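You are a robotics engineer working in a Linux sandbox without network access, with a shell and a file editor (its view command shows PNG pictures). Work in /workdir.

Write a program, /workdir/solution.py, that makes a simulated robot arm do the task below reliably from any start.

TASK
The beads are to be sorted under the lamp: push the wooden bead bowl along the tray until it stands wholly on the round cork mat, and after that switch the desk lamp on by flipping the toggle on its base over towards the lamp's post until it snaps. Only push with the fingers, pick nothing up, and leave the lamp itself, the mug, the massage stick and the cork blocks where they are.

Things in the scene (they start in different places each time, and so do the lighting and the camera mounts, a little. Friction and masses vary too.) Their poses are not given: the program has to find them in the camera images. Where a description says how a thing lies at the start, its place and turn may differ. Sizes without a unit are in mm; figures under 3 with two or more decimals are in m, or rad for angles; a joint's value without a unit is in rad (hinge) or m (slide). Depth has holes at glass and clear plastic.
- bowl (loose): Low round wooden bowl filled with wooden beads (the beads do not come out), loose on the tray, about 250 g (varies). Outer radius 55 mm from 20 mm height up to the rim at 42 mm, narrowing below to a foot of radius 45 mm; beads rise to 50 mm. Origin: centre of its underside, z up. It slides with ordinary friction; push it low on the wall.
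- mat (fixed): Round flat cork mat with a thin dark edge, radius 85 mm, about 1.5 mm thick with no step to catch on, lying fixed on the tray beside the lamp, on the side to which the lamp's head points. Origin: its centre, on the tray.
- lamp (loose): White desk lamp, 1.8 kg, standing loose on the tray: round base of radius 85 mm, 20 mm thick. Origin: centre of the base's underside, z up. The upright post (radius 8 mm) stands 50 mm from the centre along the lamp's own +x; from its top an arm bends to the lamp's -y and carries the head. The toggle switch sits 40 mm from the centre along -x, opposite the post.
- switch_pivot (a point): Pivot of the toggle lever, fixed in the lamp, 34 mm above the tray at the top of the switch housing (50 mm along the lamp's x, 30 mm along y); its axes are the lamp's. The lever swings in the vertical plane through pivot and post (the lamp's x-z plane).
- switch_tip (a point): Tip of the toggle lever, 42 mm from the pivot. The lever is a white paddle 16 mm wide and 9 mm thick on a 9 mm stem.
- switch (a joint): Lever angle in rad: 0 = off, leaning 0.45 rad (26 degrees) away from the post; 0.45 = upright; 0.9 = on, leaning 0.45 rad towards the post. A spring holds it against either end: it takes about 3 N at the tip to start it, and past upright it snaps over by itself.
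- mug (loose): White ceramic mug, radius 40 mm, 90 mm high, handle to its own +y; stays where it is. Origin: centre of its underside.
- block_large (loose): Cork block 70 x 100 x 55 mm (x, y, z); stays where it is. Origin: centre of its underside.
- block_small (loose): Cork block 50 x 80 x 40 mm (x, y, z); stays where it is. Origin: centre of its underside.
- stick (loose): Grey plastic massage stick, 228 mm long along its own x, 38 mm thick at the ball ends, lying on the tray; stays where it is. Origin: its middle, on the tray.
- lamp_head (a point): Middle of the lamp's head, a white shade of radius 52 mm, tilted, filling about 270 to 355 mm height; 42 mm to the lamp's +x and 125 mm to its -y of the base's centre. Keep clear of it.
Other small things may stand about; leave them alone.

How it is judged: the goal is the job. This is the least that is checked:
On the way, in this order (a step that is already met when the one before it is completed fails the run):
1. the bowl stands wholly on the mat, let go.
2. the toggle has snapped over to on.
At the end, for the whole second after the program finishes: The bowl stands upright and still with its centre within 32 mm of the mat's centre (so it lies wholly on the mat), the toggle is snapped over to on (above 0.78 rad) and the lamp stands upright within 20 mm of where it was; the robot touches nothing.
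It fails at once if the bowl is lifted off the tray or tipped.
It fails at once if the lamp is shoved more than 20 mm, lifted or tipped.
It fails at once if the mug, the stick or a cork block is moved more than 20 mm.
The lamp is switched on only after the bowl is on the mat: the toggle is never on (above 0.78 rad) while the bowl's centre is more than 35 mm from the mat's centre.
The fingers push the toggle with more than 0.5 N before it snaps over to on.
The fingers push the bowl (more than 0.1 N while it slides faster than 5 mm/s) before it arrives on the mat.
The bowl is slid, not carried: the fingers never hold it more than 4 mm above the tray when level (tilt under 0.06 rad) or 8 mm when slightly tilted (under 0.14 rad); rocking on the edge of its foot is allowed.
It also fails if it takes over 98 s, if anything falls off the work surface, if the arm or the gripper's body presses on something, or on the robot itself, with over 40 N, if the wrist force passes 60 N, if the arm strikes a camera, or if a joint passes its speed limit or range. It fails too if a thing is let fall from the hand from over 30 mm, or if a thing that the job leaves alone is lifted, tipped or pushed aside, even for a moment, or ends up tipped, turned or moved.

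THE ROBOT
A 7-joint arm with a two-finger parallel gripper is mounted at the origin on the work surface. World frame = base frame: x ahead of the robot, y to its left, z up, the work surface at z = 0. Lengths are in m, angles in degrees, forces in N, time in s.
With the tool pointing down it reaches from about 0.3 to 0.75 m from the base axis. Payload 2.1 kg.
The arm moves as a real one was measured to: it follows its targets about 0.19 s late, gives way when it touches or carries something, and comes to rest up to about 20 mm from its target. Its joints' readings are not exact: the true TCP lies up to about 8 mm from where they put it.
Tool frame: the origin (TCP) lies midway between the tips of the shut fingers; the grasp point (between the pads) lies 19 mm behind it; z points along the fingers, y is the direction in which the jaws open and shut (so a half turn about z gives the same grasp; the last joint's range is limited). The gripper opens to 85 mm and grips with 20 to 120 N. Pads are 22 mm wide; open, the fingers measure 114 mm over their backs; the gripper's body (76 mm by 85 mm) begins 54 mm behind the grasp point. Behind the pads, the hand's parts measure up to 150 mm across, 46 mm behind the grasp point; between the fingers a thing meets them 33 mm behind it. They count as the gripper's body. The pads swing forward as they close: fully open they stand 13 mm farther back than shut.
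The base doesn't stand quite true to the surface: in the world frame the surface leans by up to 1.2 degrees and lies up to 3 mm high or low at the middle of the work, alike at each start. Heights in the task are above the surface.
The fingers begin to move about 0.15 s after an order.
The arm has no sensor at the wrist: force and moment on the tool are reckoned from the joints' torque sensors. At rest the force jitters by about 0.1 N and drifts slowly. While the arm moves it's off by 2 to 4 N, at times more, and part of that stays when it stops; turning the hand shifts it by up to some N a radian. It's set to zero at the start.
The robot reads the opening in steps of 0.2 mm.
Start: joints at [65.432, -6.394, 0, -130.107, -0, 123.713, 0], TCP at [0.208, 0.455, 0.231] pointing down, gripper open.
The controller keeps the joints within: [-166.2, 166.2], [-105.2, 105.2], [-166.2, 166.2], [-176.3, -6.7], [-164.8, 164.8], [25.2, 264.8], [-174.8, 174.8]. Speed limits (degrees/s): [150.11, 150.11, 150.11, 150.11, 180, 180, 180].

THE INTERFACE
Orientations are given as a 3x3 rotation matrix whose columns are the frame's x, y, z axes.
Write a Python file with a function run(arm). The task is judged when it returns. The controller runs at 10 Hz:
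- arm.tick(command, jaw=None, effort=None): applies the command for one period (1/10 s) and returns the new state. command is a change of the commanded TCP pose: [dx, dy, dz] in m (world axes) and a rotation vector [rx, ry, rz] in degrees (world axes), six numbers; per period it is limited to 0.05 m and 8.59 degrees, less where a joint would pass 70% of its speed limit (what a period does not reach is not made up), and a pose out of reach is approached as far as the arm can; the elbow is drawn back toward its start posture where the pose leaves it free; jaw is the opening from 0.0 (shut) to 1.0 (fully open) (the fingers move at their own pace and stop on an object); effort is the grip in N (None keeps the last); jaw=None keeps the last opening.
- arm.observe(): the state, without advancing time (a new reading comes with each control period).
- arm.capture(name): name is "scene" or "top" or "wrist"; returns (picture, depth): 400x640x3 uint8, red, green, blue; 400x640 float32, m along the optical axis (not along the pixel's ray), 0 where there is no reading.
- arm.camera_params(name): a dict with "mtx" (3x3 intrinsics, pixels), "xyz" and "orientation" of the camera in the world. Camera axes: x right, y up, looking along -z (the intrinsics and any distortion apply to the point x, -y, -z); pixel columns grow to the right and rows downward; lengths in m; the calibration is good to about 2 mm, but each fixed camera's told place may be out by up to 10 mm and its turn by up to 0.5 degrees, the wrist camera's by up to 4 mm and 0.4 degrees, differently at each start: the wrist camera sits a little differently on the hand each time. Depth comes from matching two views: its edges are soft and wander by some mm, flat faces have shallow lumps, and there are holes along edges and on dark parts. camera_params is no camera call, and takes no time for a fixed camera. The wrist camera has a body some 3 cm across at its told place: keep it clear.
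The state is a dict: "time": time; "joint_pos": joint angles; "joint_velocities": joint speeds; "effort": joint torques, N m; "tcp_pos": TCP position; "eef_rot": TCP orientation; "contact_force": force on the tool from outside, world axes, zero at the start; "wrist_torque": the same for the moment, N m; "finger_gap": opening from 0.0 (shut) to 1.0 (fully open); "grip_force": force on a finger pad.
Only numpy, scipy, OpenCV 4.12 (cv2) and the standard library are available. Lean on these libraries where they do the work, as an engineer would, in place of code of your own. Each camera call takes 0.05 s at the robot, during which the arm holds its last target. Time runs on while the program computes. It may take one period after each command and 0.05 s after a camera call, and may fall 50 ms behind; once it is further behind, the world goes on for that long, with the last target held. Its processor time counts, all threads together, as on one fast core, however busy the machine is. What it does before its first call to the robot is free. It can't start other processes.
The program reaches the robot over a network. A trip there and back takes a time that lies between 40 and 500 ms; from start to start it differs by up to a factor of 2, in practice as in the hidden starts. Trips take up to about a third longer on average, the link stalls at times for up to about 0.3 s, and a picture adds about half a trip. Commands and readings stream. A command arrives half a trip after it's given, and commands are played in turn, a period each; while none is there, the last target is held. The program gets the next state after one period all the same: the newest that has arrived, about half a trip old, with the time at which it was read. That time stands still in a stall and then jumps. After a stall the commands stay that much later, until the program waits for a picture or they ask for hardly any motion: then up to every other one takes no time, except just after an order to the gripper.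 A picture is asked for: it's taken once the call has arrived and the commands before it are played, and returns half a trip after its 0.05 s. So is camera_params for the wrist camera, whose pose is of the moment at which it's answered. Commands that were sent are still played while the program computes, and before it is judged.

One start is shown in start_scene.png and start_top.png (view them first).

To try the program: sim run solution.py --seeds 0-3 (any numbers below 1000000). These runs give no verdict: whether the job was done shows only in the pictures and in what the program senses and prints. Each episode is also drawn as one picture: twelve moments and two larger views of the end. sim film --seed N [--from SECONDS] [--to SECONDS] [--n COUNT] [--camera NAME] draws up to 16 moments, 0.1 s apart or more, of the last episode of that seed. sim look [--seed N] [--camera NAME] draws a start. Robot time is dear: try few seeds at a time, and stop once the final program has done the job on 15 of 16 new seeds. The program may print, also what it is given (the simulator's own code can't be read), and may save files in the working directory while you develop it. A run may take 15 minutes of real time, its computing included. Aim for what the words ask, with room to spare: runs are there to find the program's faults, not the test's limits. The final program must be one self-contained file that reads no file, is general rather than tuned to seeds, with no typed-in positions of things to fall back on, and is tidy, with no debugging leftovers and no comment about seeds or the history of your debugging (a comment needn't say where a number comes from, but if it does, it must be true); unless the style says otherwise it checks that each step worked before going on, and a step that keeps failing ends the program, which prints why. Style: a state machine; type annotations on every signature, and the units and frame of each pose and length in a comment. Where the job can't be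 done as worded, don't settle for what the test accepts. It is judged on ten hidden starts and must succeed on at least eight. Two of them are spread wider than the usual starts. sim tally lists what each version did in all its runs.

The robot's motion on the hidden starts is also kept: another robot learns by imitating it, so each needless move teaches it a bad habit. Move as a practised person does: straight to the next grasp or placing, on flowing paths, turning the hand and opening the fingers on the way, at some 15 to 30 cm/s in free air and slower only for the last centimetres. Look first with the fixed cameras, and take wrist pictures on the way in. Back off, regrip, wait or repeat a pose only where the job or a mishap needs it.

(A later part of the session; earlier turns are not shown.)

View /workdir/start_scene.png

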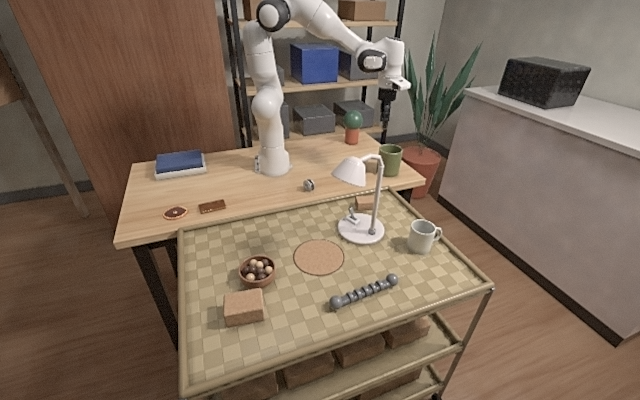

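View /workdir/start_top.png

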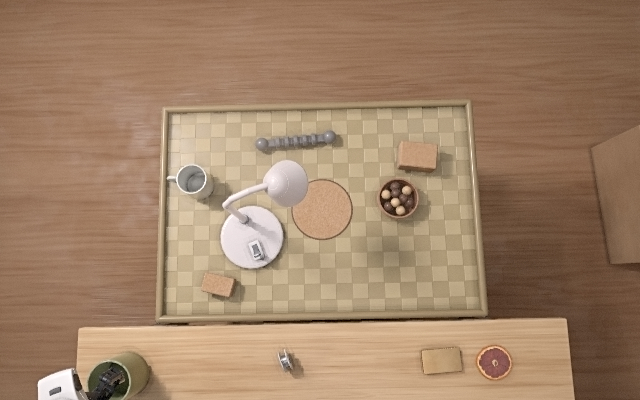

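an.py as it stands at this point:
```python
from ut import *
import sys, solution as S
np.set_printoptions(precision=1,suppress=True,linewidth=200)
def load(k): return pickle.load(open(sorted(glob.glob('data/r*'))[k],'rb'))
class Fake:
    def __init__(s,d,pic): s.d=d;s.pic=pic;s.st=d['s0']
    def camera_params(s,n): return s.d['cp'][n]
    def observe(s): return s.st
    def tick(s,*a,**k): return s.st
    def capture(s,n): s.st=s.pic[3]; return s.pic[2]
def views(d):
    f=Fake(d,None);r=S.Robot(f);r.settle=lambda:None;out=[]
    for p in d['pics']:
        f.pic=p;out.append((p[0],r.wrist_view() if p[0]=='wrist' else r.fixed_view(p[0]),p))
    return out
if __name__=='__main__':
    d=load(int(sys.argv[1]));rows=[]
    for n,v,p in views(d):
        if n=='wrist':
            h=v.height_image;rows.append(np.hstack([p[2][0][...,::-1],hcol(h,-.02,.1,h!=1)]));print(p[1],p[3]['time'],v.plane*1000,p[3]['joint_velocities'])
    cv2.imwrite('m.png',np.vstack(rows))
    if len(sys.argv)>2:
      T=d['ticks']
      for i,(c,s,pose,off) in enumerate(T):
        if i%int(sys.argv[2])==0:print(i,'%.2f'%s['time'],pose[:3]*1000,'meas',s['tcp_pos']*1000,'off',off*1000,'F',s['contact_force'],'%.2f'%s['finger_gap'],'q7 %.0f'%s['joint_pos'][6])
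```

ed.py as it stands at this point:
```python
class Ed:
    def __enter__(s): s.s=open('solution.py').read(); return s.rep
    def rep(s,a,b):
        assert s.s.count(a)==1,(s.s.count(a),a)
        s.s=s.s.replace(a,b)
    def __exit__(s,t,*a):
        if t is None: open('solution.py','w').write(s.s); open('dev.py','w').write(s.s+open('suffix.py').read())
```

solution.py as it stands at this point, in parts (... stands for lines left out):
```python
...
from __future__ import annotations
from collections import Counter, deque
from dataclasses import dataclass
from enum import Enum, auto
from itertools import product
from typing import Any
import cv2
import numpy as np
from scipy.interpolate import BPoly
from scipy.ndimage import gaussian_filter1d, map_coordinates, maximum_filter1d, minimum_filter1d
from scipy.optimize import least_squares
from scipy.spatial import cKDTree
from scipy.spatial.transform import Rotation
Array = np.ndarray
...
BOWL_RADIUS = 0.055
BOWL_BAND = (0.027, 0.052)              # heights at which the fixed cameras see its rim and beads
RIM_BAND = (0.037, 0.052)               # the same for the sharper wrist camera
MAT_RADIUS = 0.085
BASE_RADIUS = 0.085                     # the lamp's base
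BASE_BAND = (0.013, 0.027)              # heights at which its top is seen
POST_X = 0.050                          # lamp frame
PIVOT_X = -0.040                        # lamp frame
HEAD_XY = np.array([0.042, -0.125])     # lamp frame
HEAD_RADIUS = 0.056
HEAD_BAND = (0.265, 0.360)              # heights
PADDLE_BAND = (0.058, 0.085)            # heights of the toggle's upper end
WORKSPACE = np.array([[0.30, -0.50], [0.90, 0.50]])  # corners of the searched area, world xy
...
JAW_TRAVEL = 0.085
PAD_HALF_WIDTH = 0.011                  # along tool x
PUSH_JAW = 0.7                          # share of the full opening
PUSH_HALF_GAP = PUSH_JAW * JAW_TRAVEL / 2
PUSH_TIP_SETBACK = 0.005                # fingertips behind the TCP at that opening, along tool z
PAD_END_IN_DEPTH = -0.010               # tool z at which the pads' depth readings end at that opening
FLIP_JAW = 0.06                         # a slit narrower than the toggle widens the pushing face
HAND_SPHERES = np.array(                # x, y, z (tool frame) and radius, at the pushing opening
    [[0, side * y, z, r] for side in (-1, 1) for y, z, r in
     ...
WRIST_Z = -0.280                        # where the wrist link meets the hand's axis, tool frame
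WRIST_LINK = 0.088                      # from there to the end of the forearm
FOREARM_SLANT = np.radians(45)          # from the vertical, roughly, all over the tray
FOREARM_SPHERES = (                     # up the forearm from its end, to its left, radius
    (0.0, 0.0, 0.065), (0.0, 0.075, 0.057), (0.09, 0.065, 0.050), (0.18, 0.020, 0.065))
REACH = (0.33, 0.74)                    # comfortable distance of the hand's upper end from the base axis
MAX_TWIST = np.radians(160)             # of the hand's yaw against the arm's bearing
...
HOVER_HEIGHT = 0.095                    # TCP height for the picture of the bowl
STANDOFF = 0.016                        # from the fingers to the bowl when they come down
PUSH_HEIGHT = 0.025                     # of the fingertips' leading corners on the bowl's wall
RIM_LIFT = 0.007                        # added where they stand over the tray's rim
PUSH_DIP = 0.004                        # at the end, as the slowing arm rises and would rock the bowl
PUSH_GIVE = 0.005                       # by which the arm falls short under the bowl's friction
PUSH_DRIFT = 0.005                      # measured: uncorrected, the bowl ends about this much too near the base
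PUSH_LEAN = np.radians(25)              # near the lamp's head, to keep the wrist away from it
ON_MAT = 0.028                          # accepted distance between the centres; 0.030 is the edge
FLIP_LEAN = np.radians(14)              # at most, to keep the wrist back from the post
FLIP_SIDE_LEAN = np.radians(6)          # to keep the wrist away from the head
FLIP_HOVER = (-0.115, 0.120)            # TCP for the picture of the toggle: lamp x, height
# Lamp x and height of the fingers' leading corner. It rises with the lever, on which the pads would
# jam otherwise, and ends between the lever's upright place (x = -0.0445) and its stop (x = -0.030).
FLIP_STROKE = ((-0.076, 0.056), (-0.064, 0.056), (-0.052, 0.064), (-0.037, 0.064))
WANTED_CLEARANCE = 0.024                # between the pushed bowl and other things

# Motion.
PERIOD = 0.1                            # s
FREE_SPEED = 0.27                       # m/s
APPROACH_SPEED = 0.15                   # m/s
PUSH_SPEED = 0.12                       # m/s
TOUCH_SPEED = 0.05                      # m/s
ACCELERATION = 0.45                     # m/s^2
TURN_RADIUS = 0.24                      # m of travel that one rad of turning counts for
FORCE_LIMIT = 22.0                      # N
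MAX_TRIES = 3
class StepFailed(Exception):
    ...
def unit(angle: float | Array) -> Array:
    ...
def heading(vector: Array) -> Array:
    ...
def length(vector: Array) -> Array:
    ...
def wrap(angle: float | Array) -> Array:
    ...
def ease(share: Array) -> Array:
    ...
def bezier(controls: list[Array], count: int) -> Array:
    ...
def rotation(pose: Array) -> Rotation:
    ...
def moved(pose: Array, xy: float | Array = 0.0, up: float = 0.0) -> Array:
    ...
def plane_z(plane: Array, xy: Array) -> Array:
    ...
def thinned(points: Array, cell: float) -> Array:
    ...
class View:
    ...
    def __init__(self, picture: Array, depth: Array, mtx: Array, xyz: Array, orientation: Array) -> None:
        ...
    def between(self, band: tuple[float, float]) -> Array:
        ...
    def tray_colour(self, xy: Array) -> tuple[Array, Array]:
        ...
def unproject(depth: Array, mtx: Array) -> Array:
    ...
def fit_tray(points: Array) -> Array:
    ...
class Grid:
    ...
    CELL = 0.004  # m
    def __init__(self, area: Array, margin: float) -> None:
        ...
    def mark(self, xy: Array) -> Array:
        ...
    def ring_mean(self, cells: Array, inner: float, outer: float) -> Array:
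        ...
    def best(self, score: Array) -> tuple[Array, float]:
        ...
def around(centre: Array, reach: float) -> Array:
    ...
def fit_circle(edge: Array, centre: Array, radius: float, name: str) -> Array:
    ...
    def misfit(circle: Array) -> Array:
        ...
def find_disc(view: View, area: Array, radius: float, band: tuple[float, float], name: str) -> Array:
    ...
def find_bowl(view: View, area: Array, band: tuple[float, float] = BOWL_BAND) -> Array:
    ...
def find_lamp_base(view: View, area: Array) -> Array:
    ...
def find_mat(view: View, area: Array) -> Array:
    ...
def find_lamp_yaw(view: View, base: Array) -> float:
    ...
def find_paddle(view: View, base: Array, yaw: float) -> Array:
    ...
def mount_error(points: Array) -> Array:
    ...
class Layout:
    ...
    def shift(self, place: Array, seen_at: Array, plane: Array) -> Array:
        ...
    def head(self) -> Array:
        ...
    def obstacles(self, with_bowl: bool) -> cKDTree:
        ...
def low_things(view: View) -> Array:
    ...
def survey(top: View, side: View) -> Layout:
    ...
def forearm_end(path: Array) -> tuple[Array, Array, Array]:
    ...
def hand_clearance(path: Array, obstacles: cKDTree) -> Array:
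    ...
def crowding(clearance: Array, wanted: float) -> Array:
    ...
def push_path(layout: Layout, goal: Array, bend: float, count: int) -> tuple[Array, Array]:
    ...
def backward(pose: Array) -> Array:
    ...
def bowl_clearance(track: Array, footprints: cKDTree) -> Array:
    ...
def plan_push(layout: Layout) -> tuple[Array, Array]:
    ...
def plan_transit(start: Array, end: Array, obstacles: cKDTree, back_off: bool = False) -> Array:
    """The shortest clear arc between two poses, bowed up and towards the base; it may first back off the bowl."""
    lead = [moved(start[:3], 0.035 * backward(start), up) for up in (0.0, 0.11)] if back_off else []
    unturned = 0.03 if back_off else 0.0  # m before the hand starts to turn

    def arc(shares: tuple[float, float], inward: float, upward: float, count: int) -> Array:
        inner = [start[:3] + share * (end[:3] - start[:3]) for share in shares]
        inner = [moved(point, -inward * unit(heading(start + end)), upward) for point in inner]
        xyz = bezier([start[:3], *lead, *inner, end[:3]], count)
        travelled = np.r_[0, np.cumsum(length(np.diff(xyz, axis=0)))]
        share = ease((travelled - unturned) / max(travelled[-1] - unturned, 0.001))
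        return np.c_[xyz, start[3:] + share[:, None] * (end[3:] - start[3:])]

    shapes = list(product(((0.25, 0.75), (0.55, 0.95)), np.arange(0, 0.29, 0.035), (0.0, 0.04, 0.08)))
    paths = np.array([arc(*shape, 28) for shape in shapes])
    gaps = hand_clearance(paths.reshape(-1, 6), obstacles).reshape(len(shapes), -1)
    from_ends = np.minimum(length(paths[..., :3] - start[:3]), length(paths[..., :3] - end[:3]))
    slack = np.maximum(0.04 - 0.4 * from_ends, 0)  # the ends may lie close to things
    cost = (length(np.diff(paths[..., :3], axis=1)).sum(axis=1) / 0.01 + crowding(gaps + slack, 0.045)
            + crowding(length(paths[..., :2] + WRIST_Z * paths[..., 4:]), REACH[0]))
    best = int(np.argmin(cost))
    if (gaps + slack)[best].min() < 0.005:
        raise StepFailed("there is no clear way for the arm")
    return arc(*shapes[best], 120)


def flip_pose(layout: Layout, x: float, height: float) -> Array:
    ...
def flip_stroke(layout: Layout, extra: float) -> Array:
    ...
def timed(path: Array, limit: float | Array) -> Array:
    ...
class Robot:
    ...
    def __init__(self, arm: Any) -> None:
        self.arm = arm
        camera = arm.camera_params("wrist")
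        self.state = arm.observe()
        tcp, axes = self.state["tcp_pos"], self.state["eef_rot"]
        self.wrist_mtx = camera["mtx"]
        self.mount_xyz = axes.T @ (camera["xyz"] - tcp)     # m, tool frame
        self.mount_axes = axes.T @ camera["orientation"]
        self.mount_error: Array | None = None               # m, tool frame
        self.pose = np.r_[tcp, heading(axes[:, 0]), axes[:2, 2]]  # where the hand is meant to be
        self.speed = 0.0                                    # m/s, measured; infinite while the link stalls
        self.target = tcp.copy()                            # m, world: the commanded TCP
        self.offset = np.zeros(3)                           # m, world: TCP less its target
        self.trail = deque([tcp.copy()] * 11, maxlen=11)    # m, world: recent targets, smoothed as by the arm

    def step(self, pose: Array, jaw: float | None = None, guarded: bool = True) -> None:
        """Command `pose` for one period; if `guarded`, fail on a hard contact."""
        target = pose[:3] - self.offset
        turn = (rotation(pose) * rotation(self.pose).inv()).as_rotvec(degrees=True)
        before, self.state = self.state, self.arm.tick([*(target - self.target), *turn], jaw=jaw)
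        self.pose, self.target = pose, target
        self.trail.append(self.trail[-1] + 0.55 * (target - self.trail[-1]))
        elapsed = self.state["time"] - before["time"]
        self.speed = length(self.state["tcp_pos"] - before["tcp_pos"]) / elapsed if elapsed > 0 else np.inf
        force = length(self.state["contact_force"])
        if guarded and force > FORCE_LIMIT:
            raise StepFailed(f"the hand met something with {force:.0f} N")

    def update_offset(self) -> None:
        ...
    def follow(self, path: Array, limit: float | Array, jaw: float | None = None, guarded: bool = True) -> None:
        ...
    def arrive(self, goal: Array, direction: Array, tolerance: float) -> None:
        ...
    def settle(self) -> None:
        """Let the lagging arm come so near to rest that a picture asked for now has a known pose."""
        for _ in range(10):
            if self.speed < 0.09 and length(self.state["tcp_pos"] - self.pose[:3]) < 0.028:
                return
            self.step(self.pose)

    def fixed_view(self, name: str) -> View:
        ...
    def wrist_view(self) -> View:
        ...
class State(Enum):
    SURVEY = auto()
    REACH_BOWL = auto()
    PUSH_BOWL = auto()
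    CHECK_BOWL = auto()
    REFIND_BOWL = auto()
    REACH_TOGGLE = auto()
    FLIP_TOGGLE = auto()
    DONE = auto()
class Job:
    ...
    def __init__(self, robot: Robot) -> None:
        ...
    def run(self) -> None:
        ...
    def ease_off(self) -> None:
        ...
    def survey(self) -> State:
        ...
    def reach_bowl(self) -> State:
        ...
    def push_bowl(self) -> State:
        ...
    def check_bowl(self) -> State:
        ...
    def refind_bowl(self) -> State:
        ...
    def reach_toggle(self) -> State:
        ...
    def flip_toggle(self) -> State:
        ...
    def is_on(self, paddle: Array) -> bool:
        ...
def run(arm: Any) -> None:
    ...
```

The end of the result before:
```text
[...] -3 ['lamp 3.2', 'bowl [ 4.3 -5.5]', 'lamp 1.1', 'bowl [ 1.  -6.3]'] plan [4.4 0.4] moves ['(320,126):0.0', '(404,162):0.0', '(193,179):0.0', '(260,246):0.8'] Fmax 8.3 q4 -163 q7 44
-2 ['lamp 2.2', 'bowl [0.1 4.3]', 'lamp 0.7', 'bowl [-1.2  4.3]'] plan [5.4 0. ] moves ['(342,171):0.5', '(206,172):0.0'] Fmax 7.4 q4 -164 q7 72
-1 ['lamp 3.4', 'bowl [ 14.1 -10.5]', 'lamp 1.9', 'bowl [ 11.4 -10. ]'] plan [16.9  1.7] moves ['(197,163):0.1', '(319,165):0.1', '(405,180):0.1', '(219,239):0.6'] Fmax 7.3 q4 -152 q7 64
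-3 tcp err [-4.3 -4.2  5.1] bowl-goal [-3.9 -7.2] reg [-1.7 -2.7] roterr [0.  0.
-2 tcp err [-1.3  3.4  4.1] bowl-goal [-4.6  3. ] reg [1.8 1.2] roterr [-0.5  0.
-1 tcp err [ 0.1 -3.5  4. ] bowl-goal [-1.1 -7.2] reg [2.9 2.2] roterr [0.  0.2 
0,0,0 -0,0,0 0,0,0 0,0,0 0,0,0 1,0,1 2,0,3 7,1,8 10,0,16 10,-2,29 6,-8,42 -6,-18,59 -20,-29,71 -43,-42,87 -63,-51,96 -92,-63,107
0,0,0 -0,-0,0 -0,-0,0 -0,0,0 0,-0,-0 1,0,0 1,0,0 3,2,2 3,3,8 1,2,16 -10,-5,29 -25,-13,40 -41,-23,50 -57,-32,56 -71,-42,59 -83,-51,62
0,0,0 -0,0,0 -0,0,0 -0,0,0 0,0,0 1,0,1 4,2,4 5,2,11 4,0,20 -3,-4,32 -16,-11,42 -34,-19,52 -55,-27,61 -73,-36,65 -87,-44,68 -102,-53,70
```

```bash
cd /workdir; python3 -c "
from an import *
d=load(-4);T=d['ticks'];L=S.Layout(**d['lay']);lamp=d['hist'][-1][2];ax=S.unit(L.lamp_yaw);n=S.unit(L.lamp_yaw+np.pi/2);print(np.degrees(L.lamp_yaw),lamp*1000,[h[2]*1000 for h in d['hist']])
for j in list(range(186,203))+list(range(230,258)):
  st=T[j][1];cr=st['tcp_pos']+.011*st['eef_rot'][:,0];r=cr[:2]-lamp;F=st['contact_force'];print(j,'%.2f'%st['time'],1000*np.array([r@ax,r@n,cr[2]-S.plane_z(L.plane,cr)]),np.array([F[:2]@ax,F[:2]@n,F[2]]),st['wrist_torque'],'%.2f'%st['finger_gap'],st['joint_pos'])
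"; sim film --seed 27 --from 27.6 --to 29.8 --n 8 --camera wrist
```

```text
-28.69125275151921 [640.6  43.7] [array([640.5,  46. ]), array([639.9,  45.1]), array([639.6,  45.5]), array([642. ,  45.5]), array([650.1,  42.7]), array([640.6,  43.7])]
186 21.95 [-78.   -0.9  61.7] [-3.8 -3.  -0.1] [ 0.2  0.9 -0.3] 0.06 [   5.3   18.     6.7 -127.7  -30.9  147.8   67.8]
187 22.04 [-74.5  -2.3  60.6] [-3.7 -1.3  0.7] [ 0.4  0.7 -0.2] 0.06 [   5.5   18.3    6.1 -127.4  -30.9  148.    67.3]
188 22.14 [-69.6  -3.1  60.4] [-2.7 -2.8  0.8] [ 0.1  0.7 -0.3] 0.06 [   5.7   18.7    5.5 -126.9  -30.9  148.    66.8]
189 22.25 [-63.6  -3.1  61.3] [-3.1 -1.5 -0.6] [ 0.4  0.7 -0.2] 0.06 [   6.    19.1    4.9 -126.2  -30.9  148.    66.3]
190 22.34 [-58.8  -2.4  62.4] [-1.5 -2.9  1.2] [-0.   0.5 -0.2] 0.06 [   6.2   19.4    4.5 -125.5  -30.7  148.    65.7]
191 22.44 [-54.2  -0.8  63.8] [-5.  -4.3  0.7] [ 0.1  1.6 -0.5] 0.06 [   6.4   19.8    4.1 -124.8  -30.2  148.    65. ]
192 22.54 [-53.4   0.2  63.6] [-5.7 -3.9  0. ] [ 0.2  1.6 -0.4] 0.06 [   6.7   19.9    3.7 -124.6  -29.6  148.    64.5]
193 22.64 [-54.    0.9  62.9] [-6.5 -4.  -1.8] [ 0.4  1.8 -0.4] 0.06 [   7.2   20.     3.4 -124.5  -29.3  148.    64.3]
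194 22.74 [-54.5   1.8  62.5] [-5.9 -3.7 -1. ] [ 0.3  1.5 -0.4] 0.06 [   7.7   20.1    3.  -124.4  -29.1  148.    64.2]
195 22.85 [-54.3   2.5  62.3] [-6.1 -3.1 -0.9] [ 0.4  1.6 -0.4] 0.06 [   8.2   20.2    2.5 -124.3  -28.8  148.    64.1]
196 22.94 [-54.3   2.5  62.2] [-6.8 -3.1 -0.6] [ 0.5  1.8 -0.4] 0.06 [   8.5   20.2    2.2 -124.3  -28.5  148.    63.9]
197 23.04 [-54.    2.5  62.4] [-7.  -3.1 -0.9] [ 0.5  1.8 -0.4] 0.06 [   8.9   20.2    1.8 -124.3  -28.2  148.    63.6]
198 23.15 [-53.1   2.6  62.8] [-5.6 -2.6 -0. ] [ 0.5  1.5 -0.3] 0.06 [   9.2   20.2    1.5 -124.1  -27.9  148.    63.3]
199 23.24 [-51.7   2.9  63.4] [-5.6 -2.2  1.5] [ 0.4  1.4 -0.3] 0.06 [   9.5   20.3    1.1 -124.   -27.6  148.    63. ]
200 23.33 [-49.7   3.2  64. ] [-6.7 -0.8  2.4] [ 0.7  1.3 -0.2] 0.06 [   9.7   20.4    0.8 -123.7  -27.4  148.    62.7]
201 23.44 [-47.1   3.6  64.6] [-6.  -0.2  1.9] [ 0.7  1.1 -0.2] 0.06 [   9.9   20.6    0.5 -123.3  -27.1  148.    62.4]
202 23.54 [-44.7   4.   65. ] [-5.4 -1.2  1.4] [ 0.6  1.1 -0.2] 0.06 [  10.2   20.8    0.1 -123.   -26.9  148.    62.1]
230 27.03 [-91.4 -10.5  59.6] [-2.3 -0.3  0.3] [ 0.4  0.5 -0.1] 0.06 [  15.8   16.    -3.9 -131.4  -26.1  150.5   63.3]
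231 27.13 [-85.5  -9.2  60.3] [-2.4 -1.2  1.4] [ 0.3  0.5 -0.1] 0.06 [  15.8   16.5   -4.2 -130.6  -26.1  150.5   63.3]
232 27.23 [-80.5  -7.8  61.9] [-3.8 -1.7  0.1] [ 0.4  0.8 -0.2] 0.06 [  15.8   16.8   -4.4 -129.9  -26.1  150.5   63.3]
233 27.33 [-74.9  -6.6  64.1] [-3.9 -1.   1.1] [ 0.4  0.7 -0.2] 0.06 [  15.8   17.1   -4.6 -129.2  -26.1  150.5   63.1]
234 27.43 [-70.   -6.   65.8] [-2.1  0.3  0.7] [ 0.5  0.4 -0. ] 0.06 [  15.8   17.3   -4.8 -128.7  -26.1  150.5   62.8]
235 27.52 [-65.5  -5.7  67.2] [-3.  -1.6  0.6] [ 0.3  0.7 -0.2] 0.06 [  15.6   17.5   -5.  -128.1  -26.1  150.5   62.4]
236 27.62 [-60.6  -5.5  68.3] [-3.2 -2.5 -1. ] [ 0.3  0.8 -0.3] 0.06 [  15.4   17.8   -5.1 -127.6  -25.8  150.5   61.8]
237 27.73 [-55.2  -5.2  69.1] [-1.8 -0.7  0.3] [ 0.4  0.4 -0.1] 0.06 [  15.2   18.2   -5.2 -126.9  -25.4  150.5   61.1]
238 27.83 [-52.5  -4.7  69. ] [-10.6  -4.4   6.7] [ 0.2  2.5 -0.6] 0.06 [  15.1   18.6   -5.3 -126.3  -24.9  150.3   60.5]
239 27.92 [-52.1  -4.7  69.5] [-8.4 -2.9  5. ] [ 0.4  2.  -0.4] 0.06 [  15.1   18.6   -5.3 -126.2  -24.7  150.1   60.3]
240 28.03 [-51.9  -4.7  69.6] [-10.   -3.6   6.1] [ 0.3  2.3 -0.5] 0.06 [  15.1   18.6   -5.3 -126.1  -24.6  149.9   60.2]
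241 28.13 [-51.9  -4.6  69.6] [-9.4 -3.6  6.1] [ 0.3  2.2 -0.5] 0.06 [  15.1   18.6   -5.3 -126.   -24.5  149.9   60.1]
242 28.23 [-51.9  -4.7  69.6] [-9.7 -3.7  5.9] [ 0.3  2.2 -0.5] 0.06 [  15.1   18.6   -5.3 -126.   -24.4  149.9   60.1]
243 28.33 [-51.6  -4.7  69.7] [-9.6 -3.9  5.7] [ 0.3  2.3 -0.5] 0.06 [  15.1   18.7   -5.3 -126.   -24.3  149.9   59.9]
244 28.43 [-50.6  -4.7  70.2] [-10.2  -4.5   6.5] [ 0.2  2.3 -0.6] 0.06 [  15.1   18.7   -5.3 -125.9  -24.2  149.8   59.8]
245 28.52 [-48.4  -4.7  71.2] [-9.4 -4.4  7.4] [ 0.   2.1 -0.5] 0.06 [  15.1   18.8   -5.5 -125.6  -24.1  149.8   59.5]
246 28.63 [-44.7  -4.5  72.8] [-7.8 -1.6  7.2] [ 0.6  1.4 -0.2] 0.06 [  15.1   18.9   -5.7 -125.2  -24.   149.8   59.3]
247 28.73 [-41.3  -3.8  74.1] [-6.  -4.   8.8] [-0.3  1.2 -0.4] 0.06 [  15.1   19.1   -5.8 -124.8  -23.9  149.7   59. ]
248 28.82 [-37.3  -3.9  75. ] [-4.5 -3.9  5.5] [-0.2  1.  -0.4] 0.06 [  15.1   19.4   -6.1 -124.3  -23.8  149.7   58.8]
249 28.93 [-33.4  -3.9  75.4] [-4.3 -4.2  6.1] [-0.4  0.9 -0.4] 0.06 [  15.1   19.7   -6.3 -123.8  -23.8  149.7   58.6]
250 29.03 [-30.5  -4.   75.5] [-3.  -4.2  4.9] [-0.5  0.6 -0.4] 0.06 [  15.1   19.9   -6.4 -123.4  -23.8  149.7   58.5]
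251 29.13 [-28.6  -4.   75.4] [-1.  -5.1  5.8] [-0.8  0.3 -0.4] 0.06 [  15.1   20.2   -6.5 -123.1  -23.8  149.7   58.5]
252 29.23 [-28.9  -3.8  73.6] [-2.1 -3.   3.7] [-0.1  0.5 -0.3] 0.16 [  15.2   20.4   -6.5 -123.   -23.7  149.7   58.5]
253 29.33 [-33.1  -2.6  66.8] [-2.9 -2.6  2.1] [ 0.1  0.7 -0.3] 0.35 [  15.5   21.    -6.5 -123.   -23.7  149.7   58.5]
254 29.43 [-38.5   0.2  61.7] [-1.3 -2.1  0.4] [ 0.1  0.5 -0.2] 0.52 [  16.1   21.5   -6.6 -123.1  -23.7  149.7   58.5]
255 29.53 [-45.1   4.   59.7] [-0.7 -2.  -1. ] [ 0.1  0.4 -0.2] 0.69 [  16.8   21.4   -6.5 -123.5  -23.7  149.7   58.7]
256 29.62 [-50.6   8.   61.3] [-2.9 -1.3 -0.8] [ 0.3  0.7 -0.2] 0.70 [  17.4   20.9   -6.6 -124.   -23.7  149.7   59. ]
257 29.73 [-55.4  11.6  69. ] [-2.8 -1.  -0.6] [ 0.4  0.6 -0.1] 0.70 [  18.    19.7   -6.6 -124.6  -23.6  149.4   59.2]
picture: /workdir/pics/part_1_27.png
```

```bash
cd /workdir; python3 - <<'E'
from ed import Ed
with Ed() as rep:
    rep("        self.target = tcp.copy() ","        self.quiet = 0                                      # periods since the target last moved appreciably\n        self.target = tcp.copy() ")
    rep("        self.pose, self.target = pose, target\n","        self.quiet = self.quiet + 1 if length(target - self.target) < 0.002 else 0\n        self.pose, self.target = pose, target\n")
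    rep('if self.speed < 0.09 and length','if self.quiet >= 3 and self.speed < 0.09 and length')
    rep("((-0.076, 0.056), (-0.064, 0.056), (-0.052, 0.064), (-0.037, 0.064))","((-0.076, 0.055), (-0.064, 0.055), (-0.052, 0.063), (-0.037, 0.063))")
    rep("    lead = [moved(start[:3], 0.035 * backward(start), up) for up in (0.0, 0.11)] if back_off else []\n","    lead = [moved(start[:3], back * backward(start), up) for back, up in BACK_OFF] if back_off else []\n")
    rep("FLIP_LEAN =","BACK_OFF = ((0.03, 0.0), (0.035, 0.07), (0.02, 0.13))  # back and up: control points of the way off the bowl\nFLIP_LEAN =")
    rep("unturned = 0.03 if","unturned = 0.045 if")
E
python3 -c "
from an import *
for k in (-1,-2,-3,-6,-8):
  d=load(k);L=S.Layout(**d['lay']);p=d['push'][-1];L.bowl=p[:2]-.0555*S.backward(p)
  b=S.timed(S.plan_transit(p,S.flip_pose(L,*S.FLIP_HOVER),L.obstacles(True),True),.27);bk=S.backward(p)
  print(len(b),' '.join('%.0f,%.0f'%(1000*(x-p)[:2]@bk,1000*(x-p)[2]) for x in b[:14]),'top %.0f'%(1000*b[:,2].max()))
"; OMP_NUM_THREADS=1 python3 stress.py 1 | grep -v "mat \[[78]" | cut -c1-90;OMP_NUM_THREADS=1 python3 stress.py 2 | grep -v "mat \[[78]"; sed -n 298,470p solution.py
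```

```text
27 2,0 8,3 15,10 19,22 19,35 15,48 8,59 -5,69 -18,75 -32,80 -47,83 -62,84 -75,86 -89,87 top 122
28 2,0 8,3 15,10 19,22 20,35 16,48 9,60 -1,69 -12,75 -23,80 -36,83 -49,85 -60,87 -72,88 top 125
26 2,0 8,3 15,10 19,22 20,37 17,51 9,65 -3,79 -20,91 -40,101 -61,108 -80,114 -100,118 -119,121 top 148
25 2,0 8,3 15,10 19,22 19,37 16,51 7,65 -6,78 -24,90 -47,100 -71,107 -97,113 -123,117 -149,120 top 150
28 2,0 8,2 15,10 20,22 21,36 18,49 13,58 4,65 -10,70 -24,72 -38,73 -53,73 -68,72 -81,72 top 126
model error [[ 4.9  3.4  9.3]
 [22.1 14.5 17.3]
 [40.6 27.3 23.7]]
q4 -167 -100 q7 55 q6 156 v 0.40 arm 19 [32.1  inf 18.  19.9 39.3] lamp [498.5  98.9] yaw 
q4 -153 -89 q7 91 q6 147 v 0.44 arm 19 [ inf  inf 28.7 29.9 49. ] lamp [614.  308.5] yaw -
q4 -158 -84 q7 77 q6 153 v 0.44 arm 15 [44.8  inf 14.3 15.9 48.9] lamp [606.  196.2] yaw -
q4 -158 -96 q7 98 q6 172 v 0.32 arm 18 [ inf  inf  inf 36.  49.3] lamp [568.5  79.4] yaw 2
q4 -152 -71 q7 63 q6 151 v 0.59 arm 20 [51.1  inf 15.3 16.9 49.3] lamp [723.5  48.8] yaw -
q4 -164 -100 q7 76 q6 151 v 0.39 arm 14 [46.   inf 17.4 18.9 49.1] lamp [561.4  91.1] yaw 
FAIL push there is no clear way to push the bowl onto the mat lamp [574.8 128.8] yaw -33 m
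FAIL t1 there is no clear way for the arm lamp [497.   58.9] yaw -12 mat [ 454.2 -149.7] b
q4 -161 -74 q7 69 q6 151 v 0.47 arm 16 [45.1 55.4 14.2 16.  48.9] lamp [626.4  83.3] yaw -
q4 -155 -74 q7 81 q6 154 v 0.47 arm 8 [24.6 17.1 18.  47.8 49.1] lamp [596.3 180.5] yaw -2
12 of 150
model error [[ 4.9  3.4  9.3]
 [22.1 14.5 17.3]
 [40.6 27.3 23.7]]
q4 -158 -73 q7 74 q6 157 v 0.50 arm 19 [31.9 26.6 27.2 30.8 48.9] lamp [612.7 123.9] yaw -27 mat [523.7 -49.7] bowl [ 647.6 -230.9]
q4 -167 -95 q7 133 q6 157 v 0.41 arm 16 [ inf  inf 11.9 13.5 48.9] lamp [661.6 295.8] yaw -27 mat [571.4 116.4] bowl [ 445.8 -201.6]
FAIL push there is no clear way to push the bowl onto the mat lamp [717.3  67.4] yaw 28 mat [ 815.  -116.5] bowl [ 475.6 -312.8]
q4 -161 -76 q7 75 q6 152 v 0.41 arm 19 [44.   inf 20.3 22.1 49.3] lamp [566.4 167.3] yaw -20 mat [496.  -28.1] bowl [ 617.6 -351.3]
q4 -165 -75 q7 76 q6 151 v 0.44 arm 7 [33.6 15.5 16.3 20.4 48.9] lamp [581.2 101.2] yaw -28 mat [480.1 -92.8] bowl [ 571.3 -193.6]
q4 -158 -100 q7 93 q6 150 v 0.41 arm 16 [52.2  inf 26.8 28.1 49.1] lamp [547.9 307.5] yaw -29 mat [447.3 126.9] bowl [ 572.4 -247. ]
FAIL push there is no clear way to push the bowl onto the mat lamp [584.8 104.5] yaw -27 mat [482.8 -93.8] bowl [ 599.8 -190.8]
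q4 -165 -74 q7 50 q6 159 v 0.47 arm 21 [42.  51.1 19.9 20.4 44.4] lamp [542.8  61.6] yaw -12 mat [ 498.9 -137.6] bowl [ 587.6 -278.2]
12 of 150
    rings = ((MAT_RADIUS - 0.022, MAT_RADIUS - 0.002), (MAT_RADIUS + 0.002, MAT_RADIUS + 0.022))
    inside, outside = (grid.ring_mean(redness, *ring) / (grid.ring_mean(seen, *ring) + 0.02) for ring in rings)
    centre, contrast = grid.best((inside - outside) * (grid.ring_mean(seen, *rings[1]) > 0.15))
    if contrast < 0.012:
        raise StepFailed("the mat was not found")
    rays = unit(np.radians(np.arange(0, 360, 4)))
    radii = MAT_RADIUS + np.arange(-0.014, 0.013, 0.0005)
    colour, seen = view.tray_colour(centre + rays[:, None] * radii[:, None])
    brightness = colour.sum(axis=-1)
    flanks = np.minimum(np.roll(brightness, 5, axis=1), np.roll(brightness, -5, axis=1))
    darkness = (1 - brightness / (flanks + 1)) * minimum_filter1d(seen, 11, axis=1, mode="constant")
    clear = darkness.max(axis=1) > 0.08
    edge = centre + rays * radii[darkness.argmax(axis=1), None]
    return fit_circle(edge[clear], centre, MAT_RADIUS - 0.0017, "mat")


def find_lamp_yaw(view: View, base: Array) -> float:
    """Heading (rad, world) of the lamp's x axis, from where its head hangs beside `base` (m, world)."""
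    high = view.between(HEAD_BAND) - base
    high = high[np.abs(length(high) - length(HEAD_XY)) < HEAD_RADIUS]
    if len(high) < 100:
        raise StepFailed("the lamp's head was not found")
    head = np.median(high, axis=0)
    for _ in range(3):
        head = high[length(high - head) < HEAD_RADIUS].mean(axis=0)
    return float(wrap(heading(head) - heading(HEAD_XY)))


def find_paddle(view: View, base: Array, yaw: float) -> Array:
    """The toggle's upper end (m, world xy) on the lamp at `base` (m, world) with `yaw` (rad)."""
    points = view.between(PADDLE_BAND)
    points = points[length(points - base - PIVOT_X * unit(yaw)) < 0.036]
    if len(points) < 40:
        raise StepFailed("the toggle is not in sight")
    return np.median(points, axis=0)


def mount_error(points: Array) -> Array:
    """How far (m, tool frame) the spread pads appear from their true place among `points` (n, 3; m, tool frame)."""
    x, y, z = points[(np.abs(points[:, 2] + 0.015) < 0.02) & (np.abs(points[:, 0]) < 0.02)].T
    middle = z < -0.018
    faces = [y[middle & (np.abs(x) < 0.005) & (np.abs(y - side * PUSH_HALF_GAP) < 0.007)] for side in (-1, 1)]
    if min(map(len, faces)) < 20:
        return np.zeros(3)
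    dy = np.mean([np.median(face) for face in faces])
    edges = np.abs(np.abs(y - dy) - PUSH_HALF_GAP - 0.004) < 0.002  # the pads' narrow sides face the camera
    if np.sum(edges & middle) < 20:
        return np.zeros(3)
    dx = np.median(x[edges & middle]) + PAD_HALF_WIDTH
    dz = np.percentile(z[edges & (np.abs(x - dx + PAD_HALF_WIDTH) < 0.0015)], 98) - PAD_END_IN_DEPTH
    return np.clip([dx, dy, dz], -0.004, 0.004)


@dataclass
class Layout:
    """Where everything is (m, rad; world)."""

    plane: Array        # the tray, see plane_z
    bowl: Array         # xy
    mat: Array          # xy
    lamp: Array         # xy
    lamp_yaw: float
    clutter: Array      # (n, 3): xy and height of the tops of all low things but the bowl
    correction: Array   # xy added so far to what the top camera saw

    def shift(self, place: Array, seen_at: Array, plane: Array) -> Array:
        """Move everything so that `place` falls on `seen_at` (m, world xy) and the tray meets `plane` there.

        Returns the move (m, world xyz).
        """
        step, rise = seen_at - place, plane_z(plane, seen_at) - plane_z(self.plane, seen_at)
        self.bowl, self.mat, self.lamp = self.bowl + step, self.mat + step, self.lamp + step
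        self.clutter = self.clutter + [*step, 0]
        self.correction = self.correction + step
        self.plane = self.plane + [0, 0, rise]
        return np.r_[step, rise]

    def head(self) -> Array:
        """World xy (m) of the lamp's head."""
        return self.lamp + length(HEAD_XY) * unit(self.lamp_yaw + heading(HEAD_XY))

    def obstacles(self, with_bowl: bool) -> cKDTree:
        """Points (m, world) on everything that the arm must not touch."""
        circle = unit(np.linspace(0, 2 * np.pi, 30, endpoint=False))
        post = self.lamp + POST_X * unit(self.lamp_yaw)
        parts = [self.clutter * [1, 1, share] for share in (1.0, 0.75, 0.5, 0.25)]
        parts += [np.c_[post + 0.008 * circle[::5], np.full(6, h)] for h in np.arange(0, HEAD_BAND[1], 0.01)]
        parts += [np.c_[self.head() + HEAD_RADIUS * circle, np.full(30, h)] for h in np.linspace(*HEAD_BAND, 8)]
        parts += [np.c_[np.linspace(post, self.head(), 14), np.full(14, HEAD_BAND[1])]]
        if with_bowl:
            parts += [np.c_[self.bowl + r * circle, np.full(30, h)]
                      for r, h in ((BOWL_RADIUS, 0.025), (BOWL_RADIUS, 0.042), (0.040, 0.05), (0.020, 0.05))]
        points = thinned(np.vstack(parts), 0.007)
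        points[:, 2] += plane_z(self.plane, points)
        return cKDTree(points)


def low_things(view: View) -> Array:
    """Points (n, 3: world xy and height; m) on the tops of low things, without soft edges and specks."""
    standing = (view.height > 0.009) & (view.height + view.drop > 0.014) & (view.height < 0.15)
    points = np.c_[view.xy, view.height][standing & (view.drop < 0.017)]
    neighbours = cKDTree(points).query(points, k=[5], distance_upper_bound=0.008)[0][:, 0]
    return thinned(points[np.isfinite(neighbours)], 0.005)


def survey(top: View, side: View) -> Layout:
    """The layout as the top view has it; the side view fills in what the lamp's head hides near the mat."""
    lamp = find_lamp_base(top, WORKSPACE)
    yaw = find_lamp_yaw(top, lamp)
    bowl = find_bowl(top, WORKSPACE)
    mat = find_mat(top, WORKSPACE)
    clutter = low_things(top)
    try:
        extra = low_things(side) + [*(mat - find_mat(side, around(mat, 0.04))), 0]
        extra = extra[length(extra[:, :2] - mat) < 0.16]
        covered = cKDTree(top.xy[(top.height + top.drop < 0.15) & (length(top.xy - mat) < 0.17)])
        clutter = np.vstack([clutter, extra[covered.query(extra[:, :2])[0] > 0.006]])
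    except StepFailed as reason:
        print(f"going by the top view alone: {reason}")
    clutter = clutter[length(clutter[:, :2] - bowl) > BOWL_RADIUS + 0.010]
    return Layout(top.plane, bowl, mat, lamp, yaw, clutter, np.zeros(2))


# ---------------------------------------------------------------- planning

def forearm_end(path: Array) -> tuple[Array, Array, Array]:
    """For each pose, where the forearm ends (m, world), and the unit vectors up the forearm and to its left."""
    fingers = rotation(path).as_matrix()[:, :, 2]
    wrist = path[:, :3] + WRIST_Z * fingers
    up_arm = np.c_[-np.sin(FOREARM_SLANT) * unit(heading(wrist)), np.full(len(path), np.cos(FOREARM_SLANT))]
    left = np.cross(up_arm, fingers)
    left /= -length(left)[:, None]
    return wrist + WRIST_LINK * np.cross(left, fingers), up_arm, left


def hand_clearance(path: Array, obstacles: cKDTree) -> Array:
    """For each pose, the gap (m) between the obstacles and the hand, wrist and lower forearm."""
    axes = rotation(path).as_matrix()
    end, up_arm, left = forearm_end(path)
    spheres = [(path[:, :3] + axes @ sphere[:3], sphere[3]) for sphere in HAND_SPHERES]
    spheres += [(end + along * up_arm + aside * left, radius) for along, aside, radius in FOREARM_SPHERES]
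    return np.min([obstacles.query(centres, distance_upper_bound=radius + 0.06)[0] - radius
                   for centres, radius in spheres], axis=0)


def crowding(clearance: Array, wanted: float) -> Array:
    """Cost of each path (rows) for the clearances (m) along it that fall short of `wanted` (m)."""
    shortfall = (np.maximum(wanted - clearance, 0) / 0.005) ** 2
    return shortfall.max(axis=-1) + shortfall.mean(axis=-1)


def push_path(layout: Layout, goal: Array, bend: float, count: int) -> tuple[Array, Array]:
    """The bowl's track (n, 2; m, world) to `goal`, bowed sideways by `bend` of its length, and the hand's path."""
    chord = goal - layout.bowl
    track = bezier([layout.bowl, layout.bowl + chord / 2 + bend * np.array([-chord[1], chord[0]]), goal], count)
    course = np.unwrap(heading(np.gradient(track, axis=0, edge_order=2)))
    behind = track - np.sqrt(BOWL_RADIUS ** 2 - PUSH_HALF_GAP ** 2) * unit(course)
    lean = PUSH_LEAN * ease((0.38 - length(behind - layout.head())) / 0.22)
    tcp = behind - (PAD_HALF_WIDTH * np.cos(lean) - PUSH_TIP_SETBACK * np.sin(lean))[:, None] * unit(course)
    tilt = lean[:, None] * unit(course)
    wrist = tcp + WRIST_Z * tilt
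    tilt += (np.maximum(length(wrist) - REACH[1], 0) / -WRIST_Z)[:, None] * unit(heading(wrist))  # stay in reach
    yaw = course - course[0] + heading(tcp[0]) + wrap(course[0] + np.pi - heading(tcp[0]))  # camera leading
    corner = PUSH_HEIGHT - PUSH_DIP * ease(1 - length(track - goal) / 0.05)
    height = corner - PAD_HALF_WIDTH * np.sin(lean) - PUSH_TIP_SETBACK * np.cos(lean)
    return track, np.c_[tcp, plane_z(layout.plane, tcp) + height, yaw, tilt]


def backward(pose: Array) -> Array:
    """World xy direction away from the bowl for a pushing pose."""
    return unit(pose[3])
```

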